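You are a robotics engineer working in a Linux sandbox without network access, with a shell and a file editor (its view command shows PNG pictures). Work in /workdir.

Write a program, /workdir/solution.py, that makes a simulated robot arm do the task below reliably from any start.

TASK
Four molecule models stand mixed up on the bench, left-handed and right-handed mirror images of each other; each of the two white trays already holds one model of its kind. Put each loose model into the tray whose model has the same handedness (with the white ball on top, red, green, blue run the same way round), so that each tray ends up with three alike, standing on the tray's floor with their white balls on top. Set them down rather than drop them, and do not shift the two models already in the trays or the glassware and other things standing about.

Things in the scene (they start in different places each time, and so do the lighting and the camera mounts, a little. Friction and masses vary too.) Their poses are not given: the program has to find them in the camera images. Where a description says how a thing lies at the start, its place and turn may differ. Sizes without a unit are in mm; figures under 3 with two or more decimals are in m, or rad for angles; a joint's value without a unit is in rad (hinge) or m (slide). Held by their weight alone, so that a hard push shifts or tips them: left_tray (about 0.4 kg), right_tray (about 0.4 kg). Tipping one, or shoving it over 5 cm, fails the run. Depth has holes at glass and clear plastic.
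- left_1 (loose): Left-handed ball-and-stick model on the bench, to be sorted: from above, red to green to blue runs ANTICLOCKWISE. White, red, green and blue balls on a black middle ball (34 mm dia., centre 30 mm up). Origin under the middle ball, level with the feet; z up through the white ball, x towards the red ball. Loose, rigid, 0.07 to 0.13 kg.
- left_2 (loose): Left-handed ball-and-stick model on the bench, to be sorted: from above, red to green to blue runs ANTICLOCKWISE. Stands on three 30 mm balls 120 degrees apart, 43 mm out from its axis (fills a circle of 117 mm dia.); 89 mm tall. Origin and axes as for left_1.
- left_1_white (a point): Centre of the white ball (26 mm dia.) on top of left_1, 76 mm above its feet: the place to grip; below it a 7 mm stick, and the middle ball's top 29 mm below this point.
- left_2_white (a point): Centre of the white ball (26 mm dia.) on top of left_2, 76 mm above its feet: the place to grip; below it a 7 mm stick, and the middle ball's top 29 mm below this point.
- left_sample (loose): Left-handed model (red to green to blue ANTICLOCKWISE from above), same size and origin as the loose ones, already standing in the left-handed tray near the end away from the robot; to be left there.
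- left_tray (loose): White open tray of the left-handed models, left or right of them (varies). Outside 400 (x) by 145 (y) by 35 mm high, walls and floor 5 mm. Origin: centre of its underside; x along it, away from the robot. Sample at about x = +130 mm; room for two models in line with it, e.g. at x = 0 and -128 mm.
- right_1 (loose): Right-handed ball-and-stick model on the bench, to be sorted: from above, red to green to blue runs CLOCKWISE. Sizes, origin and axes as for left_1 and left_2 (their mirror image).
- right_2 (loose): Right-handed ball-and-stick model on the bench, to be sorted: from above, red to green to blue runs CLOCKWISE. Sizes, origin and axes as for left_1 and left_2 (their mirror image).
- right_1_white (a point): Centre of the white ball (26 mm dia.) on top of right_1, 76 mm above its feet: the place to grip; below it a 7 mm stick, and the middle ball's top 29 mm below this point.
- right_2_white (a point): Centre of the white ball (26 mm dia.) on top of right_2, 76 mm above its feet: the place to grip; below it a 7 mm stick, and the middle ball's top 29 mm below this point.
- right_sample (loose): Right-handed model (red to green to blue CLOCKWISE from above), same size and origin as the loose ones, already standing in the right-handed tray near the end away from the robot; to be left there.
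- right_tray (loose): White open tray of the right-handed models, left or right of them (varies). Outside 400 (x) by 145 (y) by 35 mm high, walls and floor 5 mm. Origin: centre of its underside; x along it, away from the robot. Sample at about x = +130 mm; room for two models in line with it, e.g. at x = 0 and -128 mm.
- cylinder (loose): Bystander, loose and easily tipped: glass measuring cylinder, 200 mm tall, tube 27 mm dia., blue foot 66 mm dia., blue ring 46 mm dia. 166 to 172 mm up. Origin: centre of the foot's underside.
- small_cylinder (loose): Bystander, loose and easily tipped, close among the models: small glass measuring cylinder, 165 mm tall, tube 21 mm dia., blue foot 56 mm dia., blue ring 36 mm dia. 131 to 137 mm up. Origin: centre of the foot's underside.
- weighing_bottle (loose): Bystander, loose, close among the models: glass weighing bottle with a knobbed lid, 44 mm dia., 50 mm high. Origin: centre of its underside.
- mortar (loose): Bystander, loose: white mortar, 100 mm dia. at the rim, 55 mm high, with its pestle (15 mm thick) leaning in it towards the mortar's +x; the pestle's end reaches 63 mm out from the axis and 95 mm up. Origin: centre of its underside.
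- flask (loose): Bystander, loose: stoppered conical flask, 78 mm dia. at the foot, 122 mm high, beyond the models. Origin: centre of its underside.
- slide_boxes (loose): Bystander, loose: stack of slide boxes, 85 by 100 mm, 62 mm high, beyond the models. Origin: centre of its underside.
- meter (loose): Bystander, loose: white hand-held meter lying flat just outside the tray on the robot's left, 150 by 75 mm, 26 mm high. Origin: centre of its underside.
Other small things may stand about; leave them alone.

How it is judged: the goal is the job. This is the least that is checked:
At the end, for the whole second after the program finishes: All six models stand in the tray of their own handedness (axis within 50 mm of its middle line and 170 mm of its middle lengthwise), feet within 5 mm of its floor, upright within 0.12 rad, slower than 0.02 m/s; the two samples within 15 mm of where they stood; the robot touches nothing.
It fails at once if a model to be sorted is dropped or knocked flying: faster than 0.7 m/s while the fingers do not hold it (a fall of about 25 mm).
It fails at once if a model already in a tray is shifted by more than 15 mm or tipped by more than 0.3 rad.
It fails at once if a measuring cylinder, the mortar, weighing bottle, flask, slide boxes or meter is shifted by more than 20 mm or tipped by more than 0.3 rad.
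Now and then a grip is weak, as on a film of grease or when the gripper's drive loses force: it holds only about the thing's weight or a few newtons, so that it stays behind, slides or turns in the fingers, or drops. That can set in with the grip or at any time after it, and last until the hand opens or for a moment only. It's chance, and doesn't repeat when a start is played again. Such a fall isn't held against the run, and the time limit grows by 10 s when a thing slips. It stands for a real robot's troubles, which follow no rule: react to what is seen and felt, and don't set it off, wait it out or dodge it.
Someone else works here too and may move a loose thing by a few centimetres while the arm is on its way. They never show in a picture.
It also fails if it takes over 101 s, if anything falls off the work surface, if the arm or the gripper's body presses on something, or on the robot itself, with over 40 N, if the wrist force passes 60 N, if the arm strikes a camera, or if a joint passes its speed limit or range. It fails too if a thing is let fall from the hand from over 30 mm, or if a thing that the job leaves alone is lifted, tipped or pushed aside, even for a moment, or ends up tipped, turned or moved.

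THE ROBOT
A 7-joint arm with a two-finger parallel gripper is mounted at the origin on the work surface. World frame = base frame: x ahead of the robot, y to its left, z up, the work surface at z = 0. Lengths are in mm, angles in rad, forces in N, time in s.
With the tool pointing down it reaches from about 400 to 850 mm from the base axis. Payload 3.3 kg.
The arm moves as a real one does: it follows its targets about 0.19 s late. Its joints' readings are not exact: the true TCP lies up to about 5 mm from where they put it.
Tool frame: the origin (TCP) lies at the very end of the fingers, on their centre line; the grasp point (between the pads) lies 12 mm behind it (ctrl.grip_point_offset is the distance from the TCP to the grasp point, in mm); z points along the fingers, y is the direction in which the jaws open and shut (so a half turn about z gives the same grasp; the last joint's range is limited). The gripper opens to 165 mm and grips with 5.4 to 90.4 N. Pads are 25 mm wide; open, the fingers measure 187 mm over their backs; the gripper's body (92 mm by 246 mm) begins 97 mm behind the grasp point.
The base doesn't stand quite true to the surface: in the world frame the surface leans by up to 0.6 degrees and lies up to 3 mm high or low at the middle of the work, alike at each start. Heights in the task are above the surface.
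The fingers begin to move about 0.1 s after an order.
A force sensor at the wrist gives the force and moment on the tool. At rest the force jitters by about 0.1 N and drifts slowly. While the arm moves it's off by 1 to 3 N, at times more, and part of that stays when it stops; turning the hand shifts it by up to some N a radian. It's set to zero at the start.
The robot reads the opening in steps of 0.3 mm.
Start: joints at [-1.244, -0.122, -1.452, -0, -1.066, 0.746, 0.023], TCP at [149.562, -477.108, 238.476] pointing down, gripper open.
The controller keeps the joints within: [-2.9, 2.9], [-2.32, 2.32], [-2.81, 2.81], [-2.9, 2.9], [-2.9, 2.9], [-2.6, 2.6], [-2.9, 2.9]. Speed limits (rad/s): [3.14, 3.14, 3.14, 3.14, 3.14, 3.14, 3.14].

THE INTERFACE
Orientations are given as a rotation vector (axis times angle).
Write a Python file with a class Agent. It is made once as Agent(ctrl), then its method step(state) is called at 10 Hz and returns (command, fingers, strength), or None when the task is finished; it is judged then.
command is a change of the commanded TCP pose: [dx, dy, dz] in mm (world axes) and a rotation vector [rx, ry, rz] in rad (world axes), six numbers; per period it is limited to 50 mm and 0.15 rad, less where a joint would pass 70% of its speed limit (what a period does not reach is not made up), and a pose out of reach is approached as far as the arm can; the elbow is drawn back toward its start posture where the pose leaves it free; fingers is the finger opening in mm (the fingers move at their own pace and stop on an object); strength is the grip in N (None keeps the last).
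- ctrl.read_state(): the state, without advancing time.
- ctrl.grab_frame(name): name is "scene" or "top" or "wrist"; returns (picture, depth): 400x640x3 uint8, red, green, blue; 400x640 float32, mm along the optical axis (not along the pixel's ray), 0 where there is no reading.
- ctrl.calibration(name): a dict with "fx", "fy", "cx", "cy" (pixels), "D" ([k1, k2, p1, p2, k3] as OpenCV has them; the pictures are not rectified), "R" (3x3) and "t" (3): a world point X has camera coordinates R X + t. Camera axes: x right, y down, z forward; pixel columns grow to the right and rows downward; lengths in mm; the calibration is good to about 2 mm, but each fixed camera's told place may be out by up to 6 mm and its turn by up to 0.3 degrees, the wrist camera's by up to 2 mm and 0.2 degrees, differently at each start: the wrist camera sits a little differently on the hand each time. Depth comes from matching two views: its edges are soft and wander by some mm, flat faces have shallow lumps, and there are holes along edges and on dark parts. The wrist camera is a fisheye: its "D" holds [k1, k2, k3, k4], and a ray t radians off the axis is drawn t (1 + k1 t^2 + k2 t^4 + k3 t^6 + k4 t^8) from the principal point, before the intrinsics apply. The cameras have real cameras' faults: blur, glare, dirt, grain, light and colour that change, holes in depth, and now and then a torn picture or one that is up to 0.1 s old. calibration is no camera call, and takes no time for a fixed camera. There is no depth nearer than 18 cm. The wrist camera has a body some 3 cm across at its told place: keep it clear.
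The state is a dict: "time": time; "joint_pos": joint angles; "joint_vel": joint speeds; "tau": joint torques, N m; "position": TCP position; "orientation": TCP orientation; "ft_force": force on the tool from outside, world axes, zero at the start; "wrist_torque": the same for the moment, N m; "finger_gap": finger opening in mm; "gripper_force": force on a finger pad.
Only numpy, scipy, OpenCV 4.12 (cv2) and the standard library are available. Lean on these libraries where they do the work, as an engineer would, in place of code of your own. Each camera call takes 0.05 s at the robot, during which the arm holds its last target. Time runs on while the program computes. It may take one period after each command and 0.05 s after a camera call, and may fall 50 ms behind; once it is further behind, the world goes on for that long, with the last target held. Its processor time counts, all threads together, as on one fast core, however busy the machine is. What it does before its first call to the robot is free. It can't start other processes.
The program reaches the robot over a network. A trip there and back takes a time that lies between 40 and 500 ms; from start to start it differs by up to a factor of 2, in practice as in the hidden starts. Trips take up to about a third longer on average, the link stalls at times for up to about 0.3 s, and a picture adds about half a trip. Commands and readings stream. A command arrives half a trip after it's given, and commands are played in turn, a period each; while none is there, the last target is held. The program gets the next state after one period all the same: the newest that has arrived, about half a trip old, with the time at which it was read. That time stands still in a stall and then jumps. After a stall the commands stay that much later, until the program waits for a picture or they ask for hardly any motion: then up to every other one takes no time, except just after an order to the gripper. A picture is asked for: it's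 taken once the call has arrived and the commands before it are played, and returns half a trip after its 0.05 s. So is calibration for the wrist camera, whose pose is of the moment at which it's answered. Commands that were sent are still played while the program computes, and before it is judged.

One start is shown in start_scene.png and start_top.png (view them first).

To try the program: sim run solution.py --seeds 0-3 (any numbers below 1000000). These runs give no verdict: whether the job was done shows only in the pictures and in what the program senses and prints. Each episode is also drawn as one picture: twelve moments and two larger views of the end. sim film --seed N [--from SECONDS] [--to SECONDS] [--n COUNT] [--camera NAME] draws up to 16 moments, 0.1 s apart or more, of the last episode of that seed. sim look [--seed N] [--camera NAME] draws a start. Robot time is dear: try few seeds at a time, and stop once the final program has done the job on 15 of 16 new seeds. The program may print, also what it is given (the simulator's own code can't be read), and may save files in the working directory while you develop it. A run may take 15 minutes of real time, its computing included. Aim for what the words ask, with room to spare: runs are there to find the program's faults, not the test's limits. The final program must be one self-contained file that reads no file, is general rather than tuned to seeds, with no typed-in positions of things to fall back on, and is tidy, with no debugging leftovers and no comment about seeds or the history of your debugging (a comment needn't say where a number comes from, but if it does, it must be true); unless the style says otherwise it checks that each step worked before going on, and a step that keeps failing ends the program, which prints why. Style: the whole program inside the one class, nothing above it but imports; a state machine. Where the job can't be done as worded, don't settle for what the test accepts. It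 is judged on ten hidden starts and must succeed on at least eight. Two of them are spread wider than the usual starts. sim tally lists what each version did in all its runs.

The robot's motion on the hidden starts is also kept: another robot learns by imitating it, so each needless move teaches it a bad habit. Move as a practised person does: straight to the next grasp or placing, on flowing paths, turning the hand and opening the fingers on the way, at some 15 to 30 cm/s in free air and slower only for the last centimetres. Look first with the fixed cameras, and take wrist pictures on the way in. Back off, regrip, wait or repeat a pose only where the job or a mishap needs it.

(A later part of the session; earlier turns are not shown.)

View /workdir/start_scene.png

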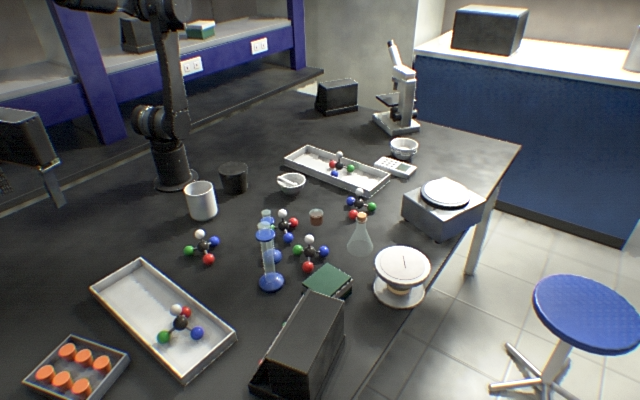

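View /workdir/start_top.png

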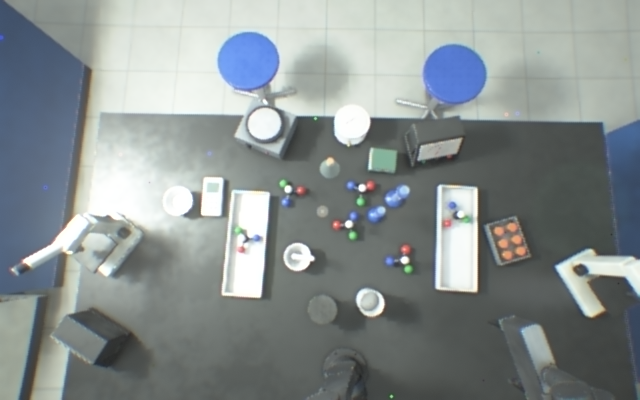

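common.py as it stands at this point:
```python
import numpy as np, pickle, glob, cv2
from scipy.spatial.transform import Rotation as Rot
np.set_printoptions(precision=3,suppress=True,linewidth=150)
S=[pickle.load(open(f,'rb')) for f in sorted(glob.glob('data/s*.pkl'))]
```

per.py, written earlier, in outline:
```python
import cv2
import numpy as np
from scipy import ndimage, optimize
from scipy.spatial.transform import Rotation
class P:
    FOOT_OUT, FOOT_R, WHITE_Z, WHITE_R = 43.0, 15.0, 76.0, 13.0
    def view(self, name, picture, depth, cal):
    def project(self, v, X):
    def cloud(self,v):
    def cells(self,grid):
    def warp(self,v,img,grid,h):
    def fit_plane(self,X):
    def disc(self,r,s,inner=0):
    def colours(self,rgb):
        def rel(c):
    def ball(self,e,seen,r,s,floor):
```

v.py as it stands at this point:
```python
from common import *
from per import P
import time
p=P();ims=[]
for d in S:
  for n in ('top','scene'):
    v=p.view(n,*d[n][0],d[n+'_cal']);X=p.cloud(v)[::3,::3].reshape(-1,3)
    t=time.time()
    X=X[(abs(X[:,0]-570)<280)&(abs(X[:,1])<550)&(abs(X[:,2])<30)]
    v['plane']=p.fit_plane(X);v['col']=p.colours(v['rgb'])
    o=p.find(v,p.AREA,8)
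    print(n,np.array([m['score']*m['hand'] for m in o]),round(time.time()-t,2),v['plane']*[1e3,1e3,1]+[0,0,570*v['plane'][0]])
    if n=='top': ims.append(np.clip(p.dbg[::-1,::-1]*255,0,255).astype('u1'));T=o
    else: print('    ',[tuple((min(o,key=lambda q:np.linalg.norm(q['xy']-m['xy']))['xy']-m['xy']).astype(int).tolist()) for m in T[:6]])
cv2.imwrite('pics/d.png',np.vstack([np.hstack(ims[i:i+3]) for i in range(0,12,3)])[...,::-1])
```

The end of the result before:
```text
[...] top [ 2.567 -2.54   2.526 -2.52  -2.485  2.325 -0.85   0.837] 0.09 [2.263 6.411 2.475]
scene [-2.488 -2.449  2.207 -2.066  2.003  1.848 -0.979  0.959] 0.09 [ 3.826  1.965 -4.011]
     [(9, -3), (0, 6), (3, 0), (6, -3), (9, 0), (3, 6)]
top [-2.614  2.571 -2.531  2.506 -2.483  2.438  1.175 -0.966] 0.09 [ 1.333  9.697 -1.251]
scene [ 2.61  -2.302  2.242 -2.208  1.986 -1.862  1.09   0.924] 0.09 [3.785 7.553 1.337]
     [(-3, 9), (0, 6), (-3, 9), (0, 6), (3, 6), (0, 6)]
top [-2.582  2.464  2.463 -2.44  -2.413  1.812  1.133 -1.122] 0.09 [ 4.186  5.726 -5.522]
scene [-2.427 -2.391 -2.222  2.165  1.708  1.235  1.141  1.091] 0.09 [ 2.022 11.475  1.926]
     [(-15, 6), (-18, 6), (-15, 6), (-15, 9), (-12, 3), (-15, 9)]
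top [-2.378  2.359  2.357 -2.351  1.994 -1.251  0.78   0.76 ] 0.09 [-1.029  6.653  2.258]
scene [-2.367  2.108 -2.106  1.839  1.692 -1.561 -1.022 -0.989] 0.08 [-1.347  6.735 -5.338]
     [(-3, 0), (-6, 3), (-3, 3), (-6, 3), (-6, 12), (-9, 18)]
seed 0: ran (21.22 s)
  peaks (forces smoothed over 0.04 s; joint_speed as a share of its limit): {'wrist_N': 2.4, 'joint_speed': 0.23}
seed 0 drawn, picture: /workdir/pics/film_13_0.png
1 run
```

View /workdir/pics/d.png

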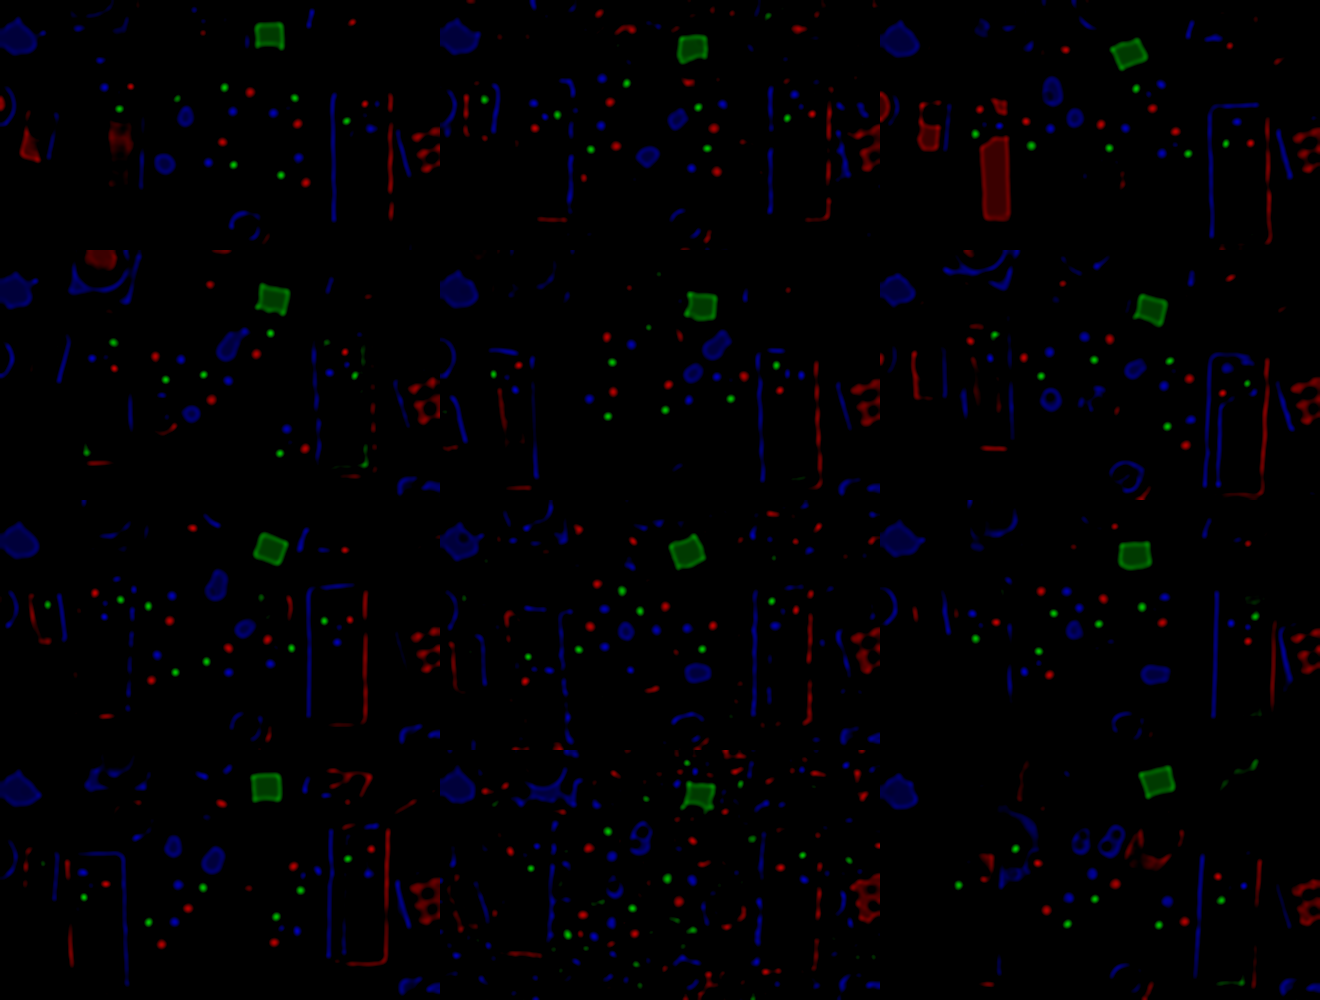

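```bash
cd /workdir; cat > v.py <<'E'
from common import *
from per import P
log,pics=pickle.load(open('data/m.pkl','rb'))
for st,p,r in log[::2]: print('%.2f'%st['time'],p.round(1),(st['position']-p).round(1),st['ft_force'].round(1),round(st['finger_gap'],1),round(st['gripper_force'],1),st['joint_pos'].round(2),(Rot.from_rotvec(st['orientation'])*Rot.from_euler('y',np.pi)).as_euler('xyz'))
ims=[f[0] for n,a,f,b in pics]
cv2.imwrite('pics/d.png',np.vstack([np.hstack(ims[i:i+3]) for i in range(0,15,3)])[...,::-1])
d=S[0];c=d['wrist_cal'];st=d['state'];R0=Rot.from_rotvec(st['orientation']).as_matrix()
Rh=c['R']@R0;th=c['R']@st['position']+c['t']
p=P()
for n,a,f,b in pics:
    if n!='wrist':continue
    R=Rh@Rot.from_rotvec(b['orientation']).as_matrix().T
    v=p.view(n,*f,dict(c,R=R,t=th-R@b['position']));X=p.cloud(v)[::3,::3].reshape(-1,3)
    X=X[(np.linalg.norm(X[:,:2]-b['position'][:2],axis=1)<350)&(abs(X[:,2])<30)]
    v['plane']=p.fit_plane(X);v['col']=p.colours(v['rgb'])
    o=p.find(v,(np.array([400,-250]),1.,(330,350)),4)
    print(a['time'],b['time'],a['position'],b['position'],v['plane']*[1e3,1e3,1]+[0,0,570*v['plane'][0]],[(*m['xy'].tolist(),round(float(m['score']),1)) for m in sorted(o,key=lambda m:m['xy'][0])])
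E
python3 v.py
```

View /workdir/pics/d.png

View /workdir/pics/film_13_0.png

```text
0.00 [ 152.3 -474.3  236. ] [-1.4 -1.3 -0.1] [0. 0. 0.] 165.3 0.0 [-1.24 -0.12 -1.45  0.   -1.07  0.74  0.02] [ 0.002  0.005 -1.263]
0.16 [ 162.8 -464.7  236.9] [-11.9 -10.9  -1. ] [-0.2 -0.  -0.1] 164.2 0.0 [-1.24 -0.12 -1.45  0.   -1.07  0.74  0.02] [ 0.002  0.005 -1.263]
0.36 [ 182.  -446.9  238.4] [-29.5 -27.6  -0.6] [-2.3 -0.6  0.3] 119.3 0.0 [-1.24 -0.13 -1.46  0.   -1.07  0.74  0.02] [ 0.     0.    -1.255]
0.57 [ 208.1 -422.9  240.5] [-44.3 -40.9  -1. ] [-0.5  0.2 -1. ] 66.5 0.0 [-1.21 -0.14 -1.47  0.   -1.07  0.74 -0.  ] [ 0.     0.    -1.207]
0.72 [ 239.3 -394.2  243. ] [-61.5 -57.1  -2.2] [-1.1 -0.5 -0.3] 60.2 0.0 [-1.17 -0.16 -1.48  0.   -1.08  0.74 -0.02] [ 0.    -0.    -1.149]
0.96 [ 273.6 -362.5  245.8] [-65.  -60.9  -2.4] [-1.3 -0.6 -0.4] 59.9 0.0 [-1.09 -0.19 -1.5   0.   -1.1   0.74 -0.07] [ 0.    -0.001 -1.02 ]
1.16 [ 309.4 -329.5  248.7] [-69.8 -65.5  -2.7] [-0.4 -0.  -0.1] 59.9 0.0 [-1.   -0.22 -1.51  0.   -1.11  0.73 -0.11] [ 0.    -0.002 -0.89 ]
1.37 [ 344.7 -297.   251.5] [-69.5 -65.5  -2.7] [-0.9  1.3 -0.8] 59.9 0.0 [-0.9  -0.23 -1.52  0.   -1.12  0.73 -0.16] [-0.    -0.003 -0.74 ]
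1.56 [ 377.7 -266.6  254.2] [-67.9 -64.2  -3.6] [-1.4  0.2  0.3] 59.9 0.0 [-0.79 -0.24 -1.52  0.   -1.12  0.73 -0.2 ] [-0.    -0.004 -0.594]
1.76 [ 406.6 -240.   256.5] [-63.1 -56.6  -3.5] [-1.1  0.3 -0.8] 59.9 0.0 [-0.69 -0.23 -1.51  0.   -1.12  0.74 -0.25] [-0.    -0.002 -0.442]
1.97 [ 429.5 -218.9  258.3] [-53.1 -45.9  -2.5] [-0.2 -0.5 -0.3] 59.9 0.0 [-0.59 -0.22 -1.5   0.   -1.11  0.75 -0.29] [ 0.    -0.001 -0.298]
2.16 [ 444.6 -205.   259.6] [-40.8 -34.9  -1.5] [-1.3  0.1 -0.5] 59.9 0.0 [-0.51 -0.19 -1.47  0.   -1.1   0.76 -0.33] [-0.001 -0.003 -0.183]
2.37 [ 450. -200.  260.] [-23.  -18.6   0.2] [-1.3 -0.  -0.6] 59.9 0.0 [-0.45 -0.17 -1.45  0.   -1.09  0.76 -0.36] [-0.001 -0.003 -0.086]
2.57 [ 450. -200.  260.] [-8.1 -6.7  1.8] [-0.6 -0.2  0.1] 59.9 0.0 [-0.41 -0.15 -1.43  0.   -1.09  0.77 -0.39] [-0.001 -0.004 -0.029]
2.77 [ 450. -200.  260.] [-2.6 -2.4  2.3] [-0.8  0.  -0.5] 59.9 0.0 [-0.4  -0.14 -1.42  0.   -1.08  0.77 -0.39] [-0.001 -0.004 -0.008]
2.96 [ 450. -200.  260.] [-1.7 -1.8  2.5] [-1.1 -0.4 -0.2] 59.9 0.0 [-0.4  -0.14 -1.42  0.   -1.08  0.77 -0.4 ] [-0.001 -0.004 -0.005]
3.16 [ 450. -200.  260.] [-1.5 -1.7  2.6] [-1.1 -0.5 -0.4] 59.9 0.0 [-0.4  -0.14 -1.42  0.   -1.08  0.77 -0.4 ] [-0.002 -0.005 -0.004]
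3.37 [ 450. -200.  260.] [-1.4 -1.6  2.6] [-1.1 -0.6 -0.1] 59.9 0.0 [-0.4  -0.14 -1.42  0.   -1.08  0.77 -0.4 ] [-0.002 -0.005 -0.004]
4.11 [ 450.  -196.2  260. ] [-1.3 -5.3  2.6] [-1.1 -0.4 -0.2] 59.9 0.0 [-0.4  -0.14 -1.42  0.   -1.08  0.77 -0.4 ] [-0.002 -0.005 -0.003]
4.30 [ 450.  -185.4  260. ] [ -1.  -15.4   2.6] [-1.1 -0.7 -0.2] 59.9 0.0 [-0.4  -0.14 -1.42  0.   -1.08  0.77 -0.39] [-0.002 -0.005 -0.003]
4.51 [ 450.  -168.8  260. ] [ -0.2 -27.3   3.4] [-0.9 -0.8 -0.1] 59.9 0.0 [-0.39 -0.15 -1.43  0.   -1.08  0.77 -0.38] [-0.002 -0.006 -0.006]
4.88 [ 450.  -147.4  260. ] [ -1.5 -30.9   2.7] [-1.1 -0.8 -0.1] 59.9 0.0 [-0.35 -0.16 -1.44  0.   -1.09  0.77 -0.35] [-0.001 -0.003 -0.002]
5.08 [ 450.  -122.2  260. ] [ -1.1 -44.9   2.6] [-1.2 -0.9 -0.6] 59.9 0.0 [-0.33 -0.17 -1.45 -0.   -1.1   0.76 -0.32] [-0.002 -0.006 -0.008]
5.47 [450.  -94.4 260. ] [ -2.2 -31.8   2.7] [-2.5  0.4  0.2] 59.9 0.0 [-0.25 -0.2  -1.47  0.   -1.11  0.76 -0.25] [ 0.    -0.001  0.002]
5.67 [450. -65. 260.] [ -0.6 -50.9   2.6] [-0.6 -1.   0.3] 59.9 0.0 [-0.23 -0.21 -1.48 -0.   -1.11  0.76 -0.22] [-0.003 -0.007 -0.008]
5.87 [450. -35. 260.] [ -0.9 -56.2   2.6] [-0.8 -1.1  0.1] 59.9 0.0 [-0.17 -0.22 -1.49 -0.   -1.12  0.75 -0.17] [-0.002 -0.005 -0.005]
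6.25 [450.   -5.6 260. ] [ -1.3 -45.4   2.6] [-1.4 -0.8 -0.1] 59.9 0.0 [-0.09 -0.24 -1.5  -0.   -1.12  0.75 -0.09] [-0.001 -0.004 -0.001]
6.44 [450.   22.2 260. ] [ -0.9 -54.7   2.6] [-1.4 -0.6 -0.5] 59.9 0.0 [-0.04 -0.24 -1.5  -0.   -1.13  0.75 -0.04] [-0.002 -0.005 -0.005]
6.82 [450.   47.4 260. ] [ -1.2 -31.2   2.6] [-1.2  0.5 -0.2] 59.9 0.0 [ 0.06 -0.25 -1.51 -0.   -1.13  0.75  0.06] [-0.001 -0.005  0.002]
7.02 [450.   68.8 260. ] [ -1.7 -43.1   2.6] [-1.3 -2.  -0.1] 59.9 0.0 [ 0.09 -0.25 -1.51 -0.   -1.13  0.75  0.09] [-0.002 -0.005 -0.007]
7.22 [450.   85.4 260. ] [ -2.5 -38.1   1.6] [-1.1 -0.3 -0.3] 59.9 0.0 [ 0.13 -0.24 -1.5  -0.   -1.13  0.75  0.14] [-0.002 -0.002 -0.006]
7.62 [450.   96.2 260. ] [ -1.6 -19.4   2.4] [-1.  -0.5 -0.2] 59.9 0.0 [ 0.2  -0.23 -1.49 -0.   -1.12  0.75  0.2 ] [-0.001 -0.004 -0.001]
7.81 [450. 100. 260.] [ -1.  -15.1   2.5] [-0.7 -0.5 -0.3] 59.9 0.0 [ 0.22 -0.23 -1.49 -0.   -1.12  0.75  0.22] [-0.002 -0.005 -0.007]
8.02 [450. 100. 260.] [-1.4 -4.3  2.6] [-1.1 -0.9 -0. ] 59.9 0.0 [ 0.24 -0.22 -1.49 -0.   -1.12  0.76  0.24] [-0.002 -0.005  0.   ]
8.21 [450. 100. 260.] [-1.4 -1.7  2.6] [-1.2 -0.2  0.2] 43.6 0.0 [ 0.24 -0.22 -1.49 -0.   -1.12  0.76  0.24] [-0.002 -0.005 -0.002]
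8.41 [450. 100. 260.] [-1.4 -1.5  2.6] [-1.2 -0.5  0.1] 2.4 0.0 [ 0.24 -0.22 -1.49 -0.   -1.12  0.76  0.25] [-0.002 -0.005 -0.003]
8.61 [450. 100. 260.] [-1.3 -1.5  2.6] [-1.2 -0.5  0.1] 0.5 0.0 [ 0.24 -0.22 -1.49 -0.   -1.12  0.76  0.25] [-0.002 -0.005 -0.003]
8.81 [450. 100. 260.] [-1.3 -1.5  2.6] [-1.2 -0.5  0.1] 0.5 0.0 [ 0.24 -0.22 -1.49 -0.   -1.12  0.76  0.25] [-0.002 -0.005 -0.003]
9.19 [455.5 104.2 260.7] [-6.8 -5.7  1.8] [-1.2 -0.6  0.1] 0.5 0.0 [ 0.24 -0.22 -1.49 -0.   -1.12  0.76  0.25] [-0.002 -0.005 -0.004]
9.39 [470.6 115.8 262.7] [-21.4 -16.7   0. ] [-1.4 -0.6  0. ] 18.7 0.0 [ 0.25 -0.22 -1.48 -0.   -1.12  0.76  0.25] [-0.002 -0.003 -0.002]
9.59 [493.5 133.4 265.8] [-36.9 -29.   -1.9] [-1.  -0.9  0.3] 58.1 0.0 [ 0.25 -0.2  -1.46 -0.   -1.11  0.77  0.23] [-0.002 -0.003  0.023]
9.79 [522.5 155.6 269.7] [-48.9 -39.6  -3.6] [-1.9 -0.5 -0. ] 59.9 0.0 [ 0.27 -0.15 -1.42 -0.   -1.09  0.78  0.19] [-0.002 -0.004  0.076]
9.99 [555.6 181.  274.1] [-58.3 -46.8  -4.8] [-2.3  0.3 -0.8] 59.9 0.0 [ 0.29 -0.08 -1.36 -0.   -1.06  0.8   0.13] [-0.002 -0.004  0.155]
10.19 [591.  208.1 278.8] [-64.4 -51.7  -5.5] [-1.9  0.1  0.1] 59.9 0.0 [ 0.31  0.   -1.28 -0.   -1.03  0.83  0.06] [-0.003 -0.004  0.253]
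10.40 [626.9 235.6 283.6] [-65.4 -52.7  -5.6] [-1.8 -0.4  0.2] 59.9 0.0 [ 0.34  0.1  -1.17 -0.   -0.99  0.88 -0.03] [-0.003 -0.004  0.368]
10.59 [661.4 262.  288.2] [-66.  -52.8  -5.7] [-1.2 -0.9  0.3] 59.9 0.0 [ 0.36  0.21 -1.05 -0.   -0.94  0.93 -0.12] [-0.003 -0.004  0.481]
10.79 [692.6 286.  292.3] [-61.  -47.5  -5.2] [-2.9 -1.6  0.3] 59.9 0.0 [ 0.38  0.32 -0.92 -0.   -0.9   0.99 -0.22] [-0.004 -0.007  0.603]
10.99 [718.8 306.1 295.8] [-53.1 -41.3  -4.3] [-1.2 -1.1 -0.4] 59.9 0.0 [ 0.4   0.44 -0.78 -0.   -0.84  1.07 -0.32] [-0.004 -0.008  0.718]
11.19 [738.1 320.9 298.4] [-41.9 -32.6  -3. ] [-1.8 -0.5 -0.5] 59.9 0.0 [ 0.41  0.55 -0.64 -0.   -0.78  1.16 -0.41] [-0.004 -0.007  0.819]
11.40 [748.6 328.9 299.8] [-26.5 -20.5  -1.4] [-0.8 -1.4 -0.4] 59.9 0.0 [ 0.42  0.66 -0.5  -0.   -0.71  1.26 -0.49] [-0.004 -0.007  0.906]
11.58 [750. 330. 300.] [-11.7  -8.9   0.2] [-0.9 -0.8 -0.2] 59.9 0.0 [ 0.42  0.73 -0.41 -0.   -0.66  1.34 -0.54] [-0.005 -0.007  0.96 ]
11.79 [750. 330. 300.] [-3.  -1.9  1.2] [-0.9 -1.2 -0.3] 59.7 0.0 [ 0.43  0.78 -0.35  0.   -0.61  1.4  -0.56] [-0.003 -0.006  0.991]
11.99 [750. 330. 300.] [-1.6 -1.   2.6] [-0.9 -1.4 -0.4] 28.0 0.0 [ 0.43  0.78 -0.34  0.   -0.59  1.42 -0.57] [-0.003 -0.005  0.997]
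12.19 [750. 330. 300.] [-0.8 -0.5  2.6] [-1.  -1.5 -0.2] 26.1 0.0 [ 0.43  0.78 -0.35  0.   -0.58  1.43 -0.57] [-0.003 -0.006  0.998]
12.39 [750. 330. 300.] [-1.2 -0.6  1.1] [-1.3 -1.  -0.1] 25.9 0.0 [ 0.43  0.78 -0.35  0.   -0.57  1.43 -0.57] [-0.001 -0.003  0.998]
12.60 [749.4 328.7 299.9] [-0.7  0.1  2.3] [-0.9 -1.1  0.1] 25.9 0.0 [ 0.43  0.78 -0.36  0.   -0.56  1.44 -0.57] [-0.002 -0.004  0.997]
13.31 [745.2 318.6 299.4] [3.3 9.8 3.2] [-0.9 -1.1 -0.1] 26.4 0.0 [ 0.43  0.77 -0.37  0.   -0.55  1.44 -0.57] [-0.001 -0.004  0.996]
13.51 [737.1 299.5 298.3] [10.6 26.   4.2] [-1.1 -0.4  0. ] 58.1 0.0 [ 0.42  0.76 -0.39  0.   -0.55  1.43 -0.56] [-0.002 -0.006  0.984]
13.72 [725.7 272.4 296.8] [16.9 41.4  5.1] [-1.2 -0.4 -0.4] 59.9 0.0 [ 0.41  0.72 -0.44  0.   -0.58  1.4  -0.53] [-0.002 -0.005  0.943]
13.93 [711.3 238.3 294.8] [22.6 54.4  6.2] [-1.4 -1.5  0.1] 59.9 0.0 [ 0.39  0.66 -0.52  0.   -0.61  1.34 -0.48] [-0.001 -0.006  0.869]
14.12 [694.4 198.5 292.6] [27.6 66.2  7.2] [-1.  -0.4  0.1] 59.9 0.0 [ 0.37  0.58 -0.62  0.   -0.66  1.28 -0.4 ] [-0.001 -0.006  0.77 ]
14.31 [675.5 153.8 290.1] [33.2 79.1  8.1] [-1.3 -0.1  0.4] 59.9 0.0 [ 0.33  0.51 -0.71  0.   -0.7   1.22 -0.33] [-0.001 -0.006  0.658]
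14.52 [655.1 105.4 287.3] [35.9 85.6  8.6] [-0.9  0.1  0.5] 59.9 0.0 [ 0.28  0.42 -0.82  0.   -0.74  1.15 -0.23] [-0.    -0.006  0.511]
14.72 [633.5  54.3 284.5] [38.6 91.5  9.1] [-1.3 -1.1 -0. ] 59.9 0.0 [ 0.23  0.34 -0.92  0.   -0.78  1.1  -0.12] [ 0.    -0.006  0.352]
14.91 [611.2   1.6 281.5] [41.2 97.5  9.5] [-2.  -1.2 -0.9] 59.9 0.0 [ 0.17  0.26 -1.    0.   -0.82  1.05 -0.02] [ 0.    -0.006  0.188]
15.11 [588.8 -51.6 278.5] [42.2 99.6  9.7] [-1.6  0.4  0.7] 59.9 0.0 [ 0.09  0.19 -1.08 -0.   -0.86  1.01  0.09] [ 0.    -0.006  0.009]
15.32 [ 566.5 -104.3  275.5] [41.4 97.4  9.5] [-1.8 -0.1 -0.6] 59.9 0.0 [ 0.01  0.13 -1.15 -0.   -0.89  0.97  0.19] [ 0.001 -0.006 -0.184]
15.52 [ 544.9 -155.4  272.7] [40.6 95.4  9.4] [-1.8 -0.2  0. ] 59.9 0.0 [-0.08  0.08 -1.2  -0.   -0.91  0.94  0.29] [ 0.001 -0.006 -0.371]
15.72 [ 524.5 -203.8  269.9] [38.2 89.7  9. ] [ 0.2 -0.1  0.3] 59.9 0.0 [-0.18  0.04 -1.24 -0.   -0.93  0.92  0.38] [ 0.001 -0.006 -0.564]
15.92 [ 505.6 -248.5  267.4] [37.2 87.6  8.8] [ 0.5  1.3 -0.9] 59.9 0.0 [-0.27  0.02 -1.26 -0.   -0.94  0.9   0.46] [ 0.001 -0.006 -0.731]
16.12 [ 488.7 -288.3  265.2] [33.  77.9  8.2] [-0.1  0.  -0.4] 59.9 0.0 [-0.36  0.02 -1.27 -0.   -0.95  0.89  0.54] [ 0.001 -0.006 -0.905]
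16.32 [ 474.3 -322.4  263.2] [29.3 69.8  8.8] [-0.   0.1  0.4] 59.9 0.0 [-0.44  0.02 -1.28 -0.   -0.95  0.89  0.61] [ 0.002 -0.007 -1.054]
16.52 [ 462.9 -349.5  261.7] [22.2 58.   6.5] [-0.4  0.7  0.3] 59.9 0.0 [-0.52  0.03 -1.27 -0.   -0.95  0.88  0.67] [-0.    -0.004 -1.194]
16.73 [ 454.8 -368.6  260.6] [14.4 43.2  5.6] [-0.2  0.8 -0.2] 59.9 0.0 [-0.58  0.04 -1.26 -0.   -0.95  0.88  0.73] [-0.002 -0.002 -1.313]
16.92 [ 450.6 -378.7  260.1] [10.1 27.9  4.5] [ 0.  -0.3 -0.6] 59.9 0.0 [-0.63  0.06 -1.24 -0.   -0.95  0.88  0.77] [-0.002 -0.004 -1.398]
17.12 [ 450.  -380.   257.2] [4.1 9.7 5.9] [-0.2 -0.1  0.8] 59.9 0.0 [-0.66  0.08 -1.23 -0.   -0.95  0.88  0.8 ] [-0.    -0.006 -1.463]
17.31 [ 450.  -380.   238.1] [ 0.4  1.3 24.5] [-0.3 -0.4 -0. ] 59.9 0.0 [-0.68  0.09 -1.22 -0.   -0.95  0.88  0.82] [-0.001 -0.005 -1.493]
17.52 [ 450.  -380.   207.3] [-0.6 -1.2 50.8] [0.  0.3 0.2] 59.9 0.0 [-0.68  0.09 -1.23 -0.   -0.95  0.87  0.82] [-0.001 -0.005 -1.502]
17.72 [ 450.  -380.   172.7] [ 0.  -0.5 64.1] [-0.9  0.6  0.4] 59.9 0.0 [-0.68  0.09 -1.27 -0.   -0.94  0.84  0.82] [-0.003 -0.004 -1.501]
17.92 [ 450.  -380.   141.9] [-0.1 -1.  64.3] [0.7 1.1 0.1] 59.9 0.0 [-0.68  0.09 -1.33 -0.   -0.94  0.79  0.82] [-0.002 -0.004 -1.5  ]
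18.12 [ 450.  -380.   122.8] [-0.7 -1.7 51.8] [ 0.2  0.3 -0.2] 59.9 0.0 [-0.68  0.09 -1.38 -0.   -0.92  0.74  0.82] [-0.    -0.006 -1.502]
18.32 [ 450. -380.  120.] [-1.3 -1.6 25.8] [ 0.1  0.  -0.4] 59.9 0.0 [-0.68  0.09 -1.43 -0.   -0.91  0.7   0.82] [-0.001 -0.005 -1.503]
18.52 [ 450. -380.  120.] [-1.5 -1.5  8. ] [-0.1 -0.  -0.6] 59.9 0.0 [-0.68  0.1  -1.46 -0.   -0.91  0.68  0.82] [-0.002 -0.005 -1.504]
18.72 [ 450. -380.  120.] [-1.2 -1.7  3.7] [-0.   0.2 -0.1] 59.9 0.0 [-0.68  0.1  -1.46 -0.   -0.9   0.67  0.82] [-0.001 -0.005 -1.504]
18.93 [ 450. -380.  120.] [-0.6 -2.2  3.1] [ 0.2 -0.  -0. ] 59.9 0.0 [-0.68  0.1  -1.46 -0.   -0.9   0.67  0.82] [ 0.    -0.006 -1.504]
19.12 [ 450. -380.  120.] [-1.1 -1.8  2.5] [ 0.2 -0.1  0.1] 59.9 0.0 [-0.68  0.1  -1.46 -0.   -0.91  0.66  0.82] [-0.001 -0.005 -1.504]
3.4583 3.6667 [ 448.674 -201.518  262.563] [ 448.701 -201.484  262.578] [1.769 3.39  1.627] [(434.0, -226.0, 0.9), (474.0, -14.0, 1.7), (612.0, -213.0, 2.1), (655.0, -53.0, 1.4)]
4.5083 4.6833 [ 449.761 -196.146  263.418] [ 448.936 -186.325  263.027] [1.492 2.887 1.477] [(409.0, -42.0, 0.8), (474.0, -7.0, 1.8), (611.0, -206.0, 2.1), (654.0, -47.0, 1.5)]
5.1917 5.3667 [ 448.839 -155.9    262.637] [ 448.919 -134.89   262.707] [3.392 4.465 1.657] [(410.0, -36.0, 0.8), (475.0, 0.0, 2.0), (612.0, -200.0, 2.2), (654.0, -39.0, 2.2)]
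5.8667 6.05 [449.062 -91.177 262.625] [449.162 -64.757 262.659] [6.919 8.923 1.8  ] [(410.0, -32.0, 0.8), (476.0, 3.0, 2.4), (613.0, -197.0, 2.2), (655.0, -37.0, 2.5)]
6.55 6.7333 [449.059 -17.719 262.584] [449.03    8.604 262.602] [ 5.086 16.405  1.816] [(433.0, -210.0, 1.7), (477.0, 1.0, 1.0), (613.0, -198.0, 2.2), (655.0, -37.0, 2.5)]
7.225 7.4083 [447.479  47.284 261.586] [448.167  68.128 262.14 ] [ 5.179 19.988  1.614] [(433.0, -214.0, 1.9), (481.0, 3.0, 1.0), (614.0, -203.0, 2.1), (656.0, -41.0, 2.4)]
8.9167 9.0833 [448.669  98.536 262.582] [448.679  98.538 262.583] [ 5.548 19.617  1.178] [(433.0, -222.0, 2.0), (480.0, -9.0, 1.4), (613.0, -212.0, 2.0), (654.0, -51.0, 2.1)]
12.6 12.775 [748.728 328.819 302.191] [748.705 328.558 302.558] [ 6.205 11.719 -2.445] [(400.0, -250.0, 0.0), (400.0, 85.0, 0.0), (715.0, -250.0, 0.0), (715.0, 93.0, 0.0)]
19.3167 19.5167 [ 448.457 -381.445  122.138] [ 448.11  -381.184  121.775] [11.573 11.534  4.529] [(400.0, 85.0, 0.0), (407.0, -250.0, 0.2), (708.0, -247.0, 0.4), (715.0, 93.0, 0.0)]
```

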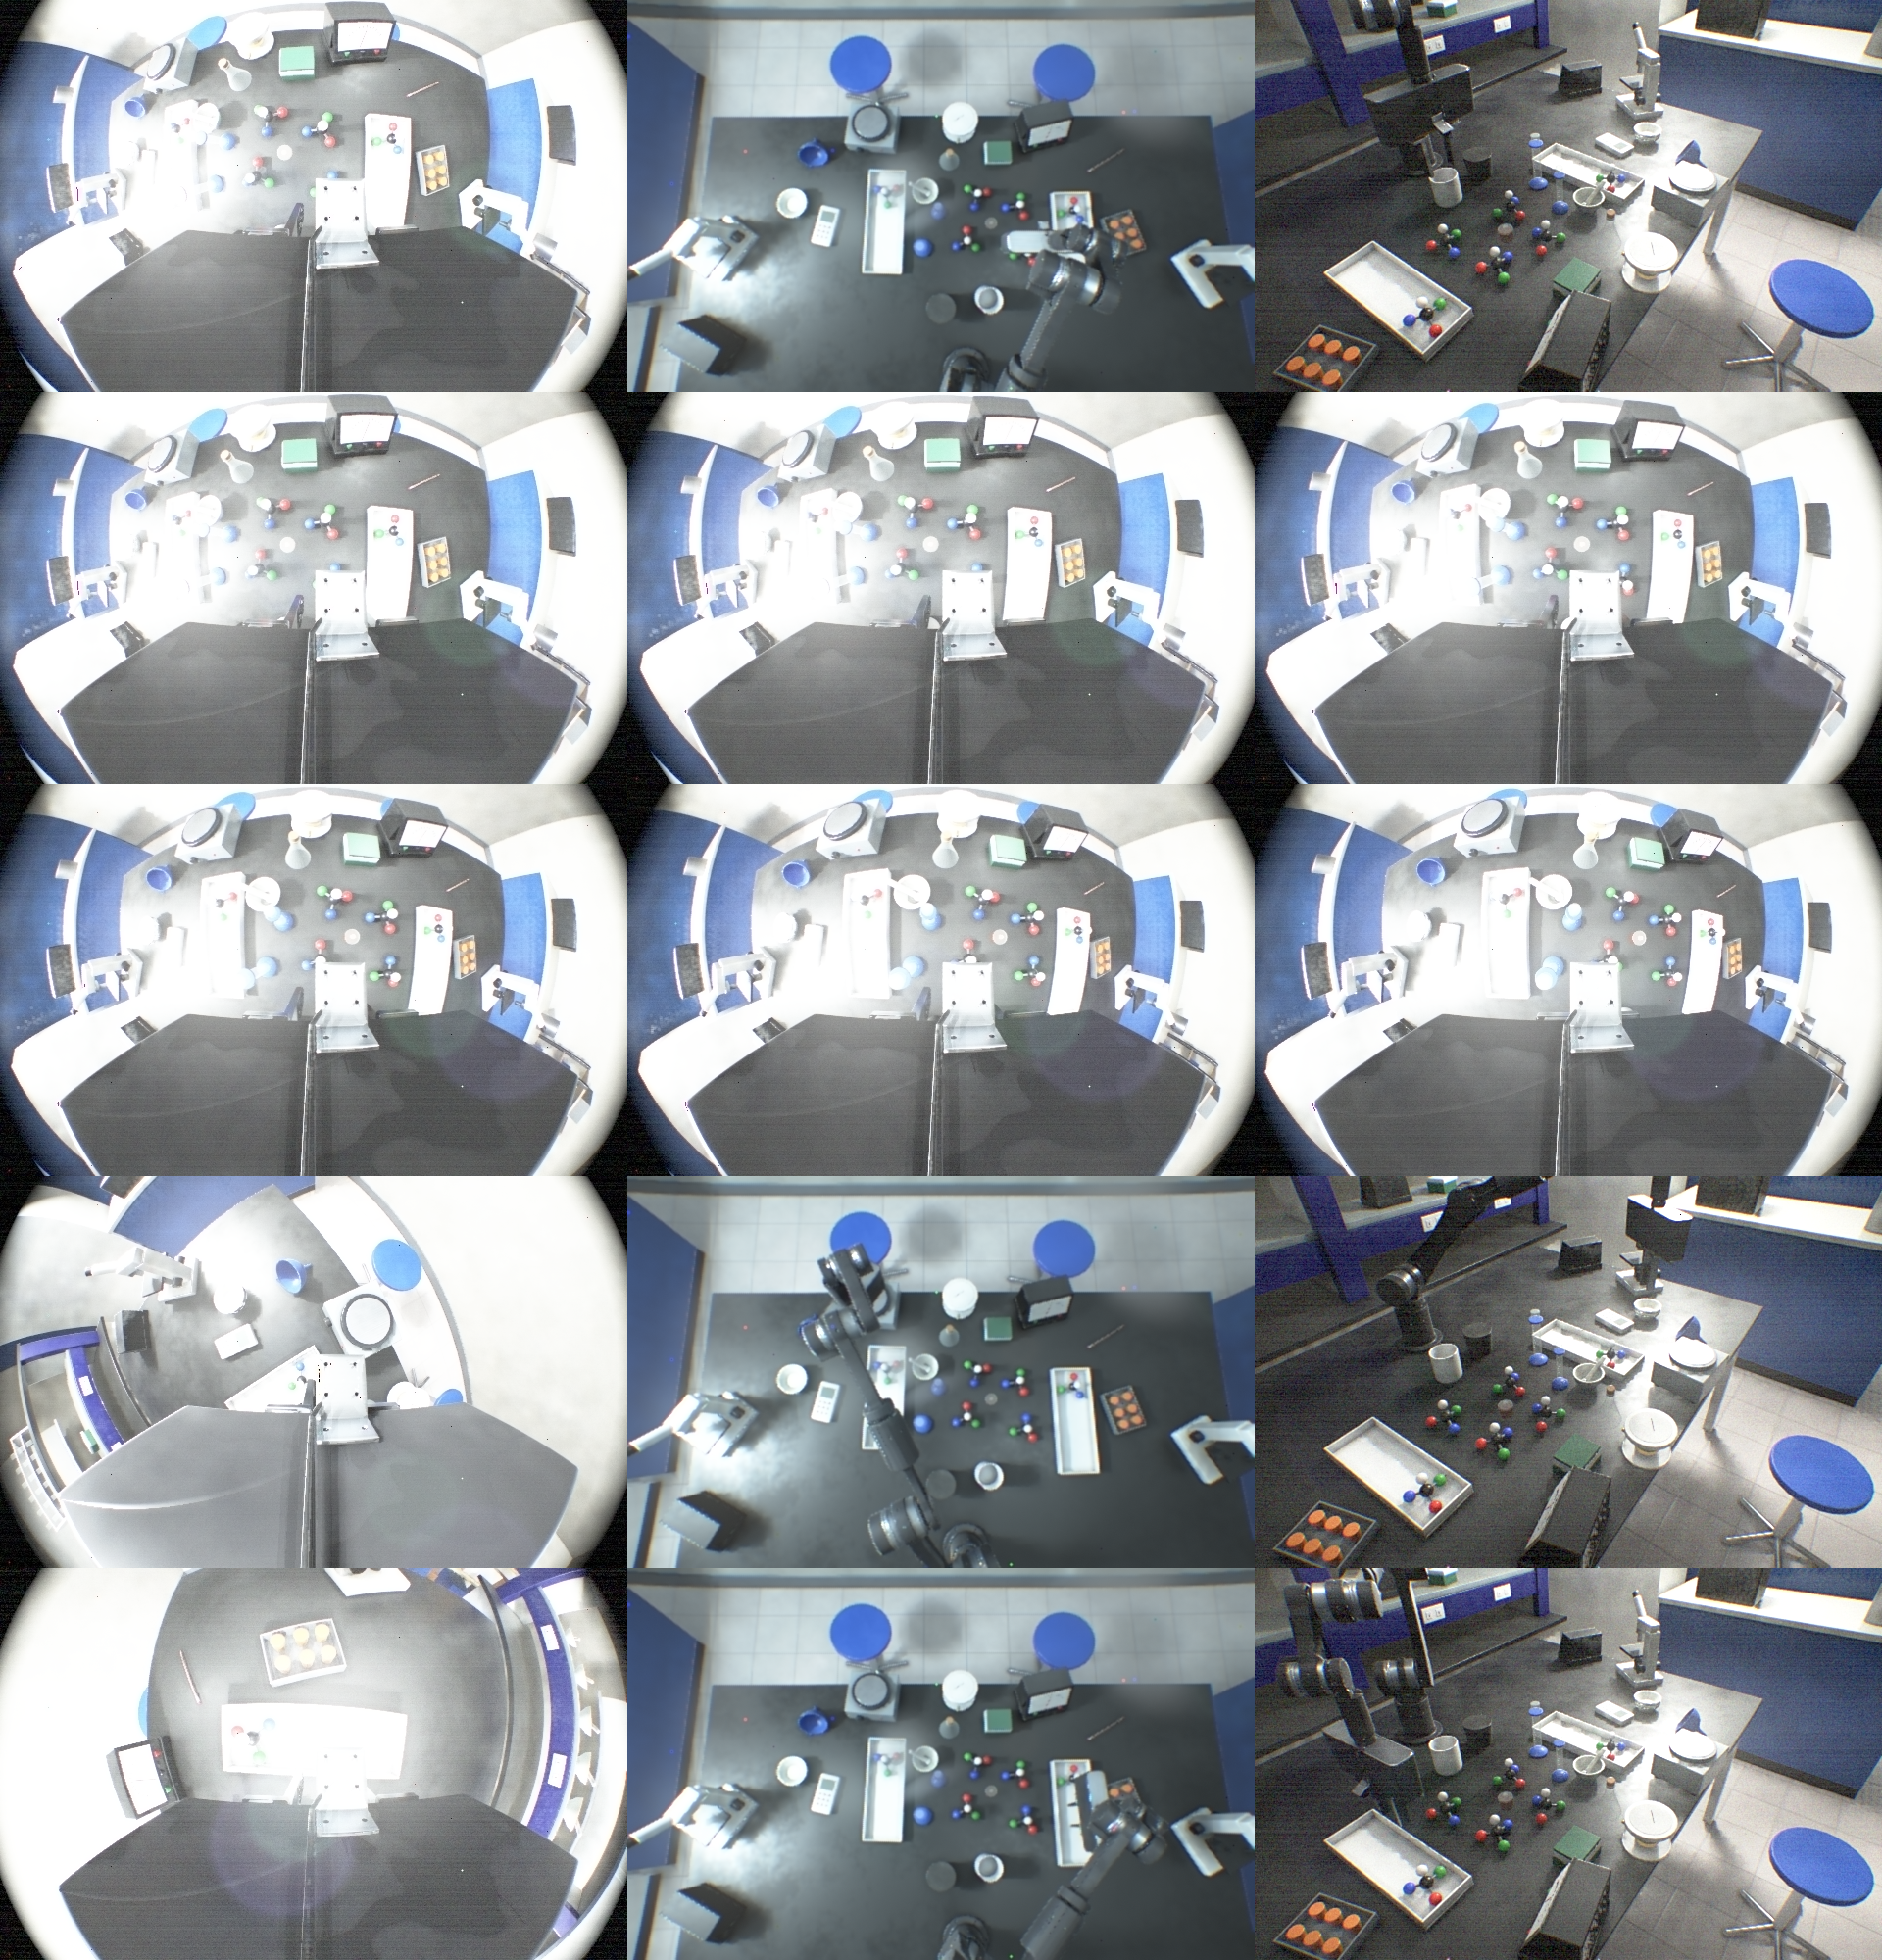

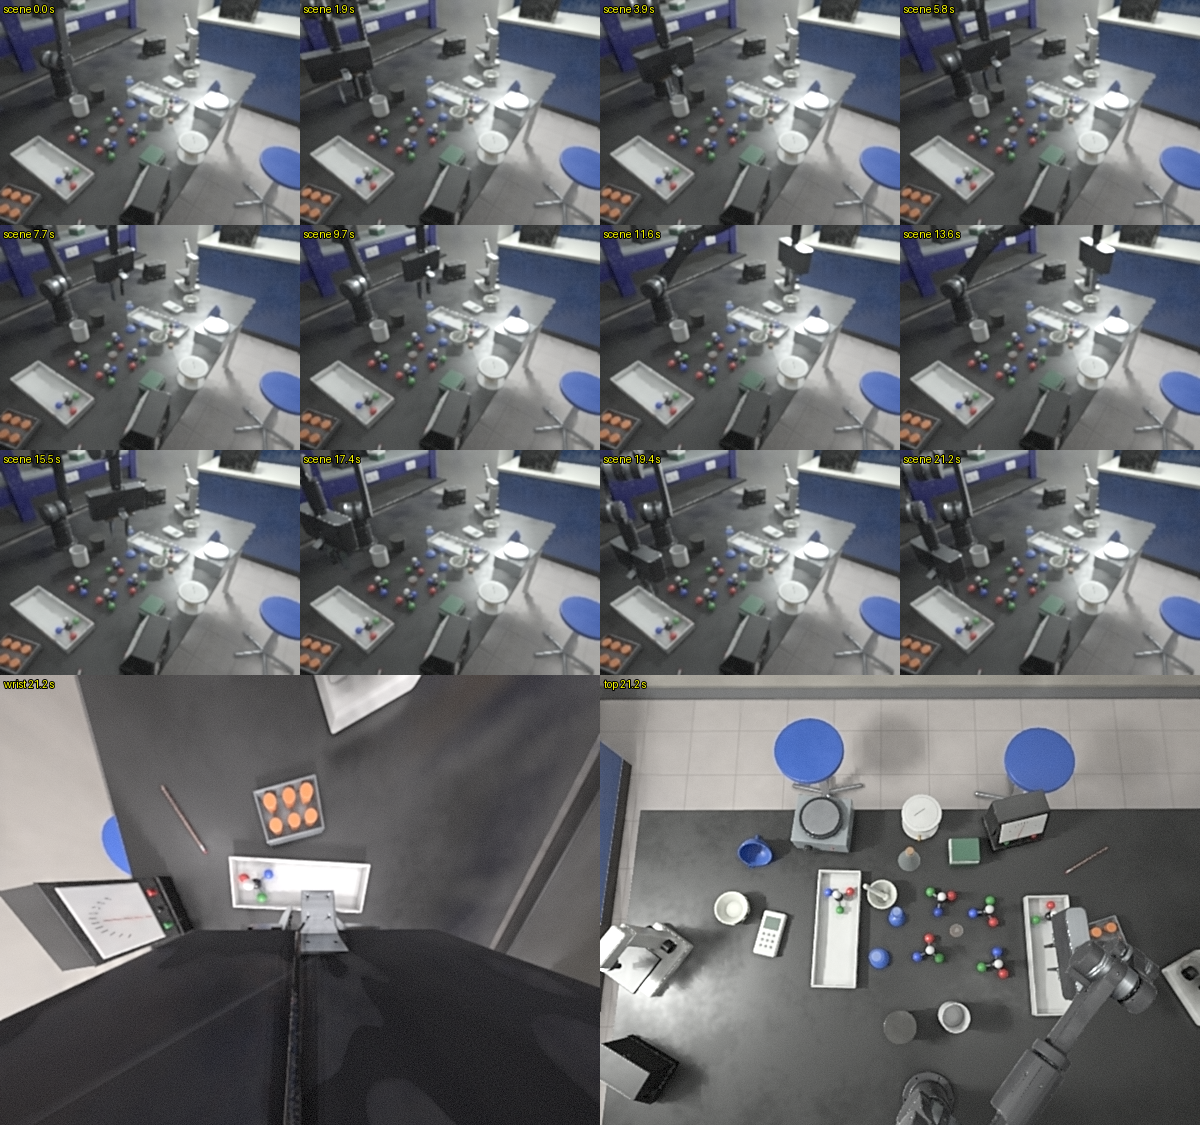

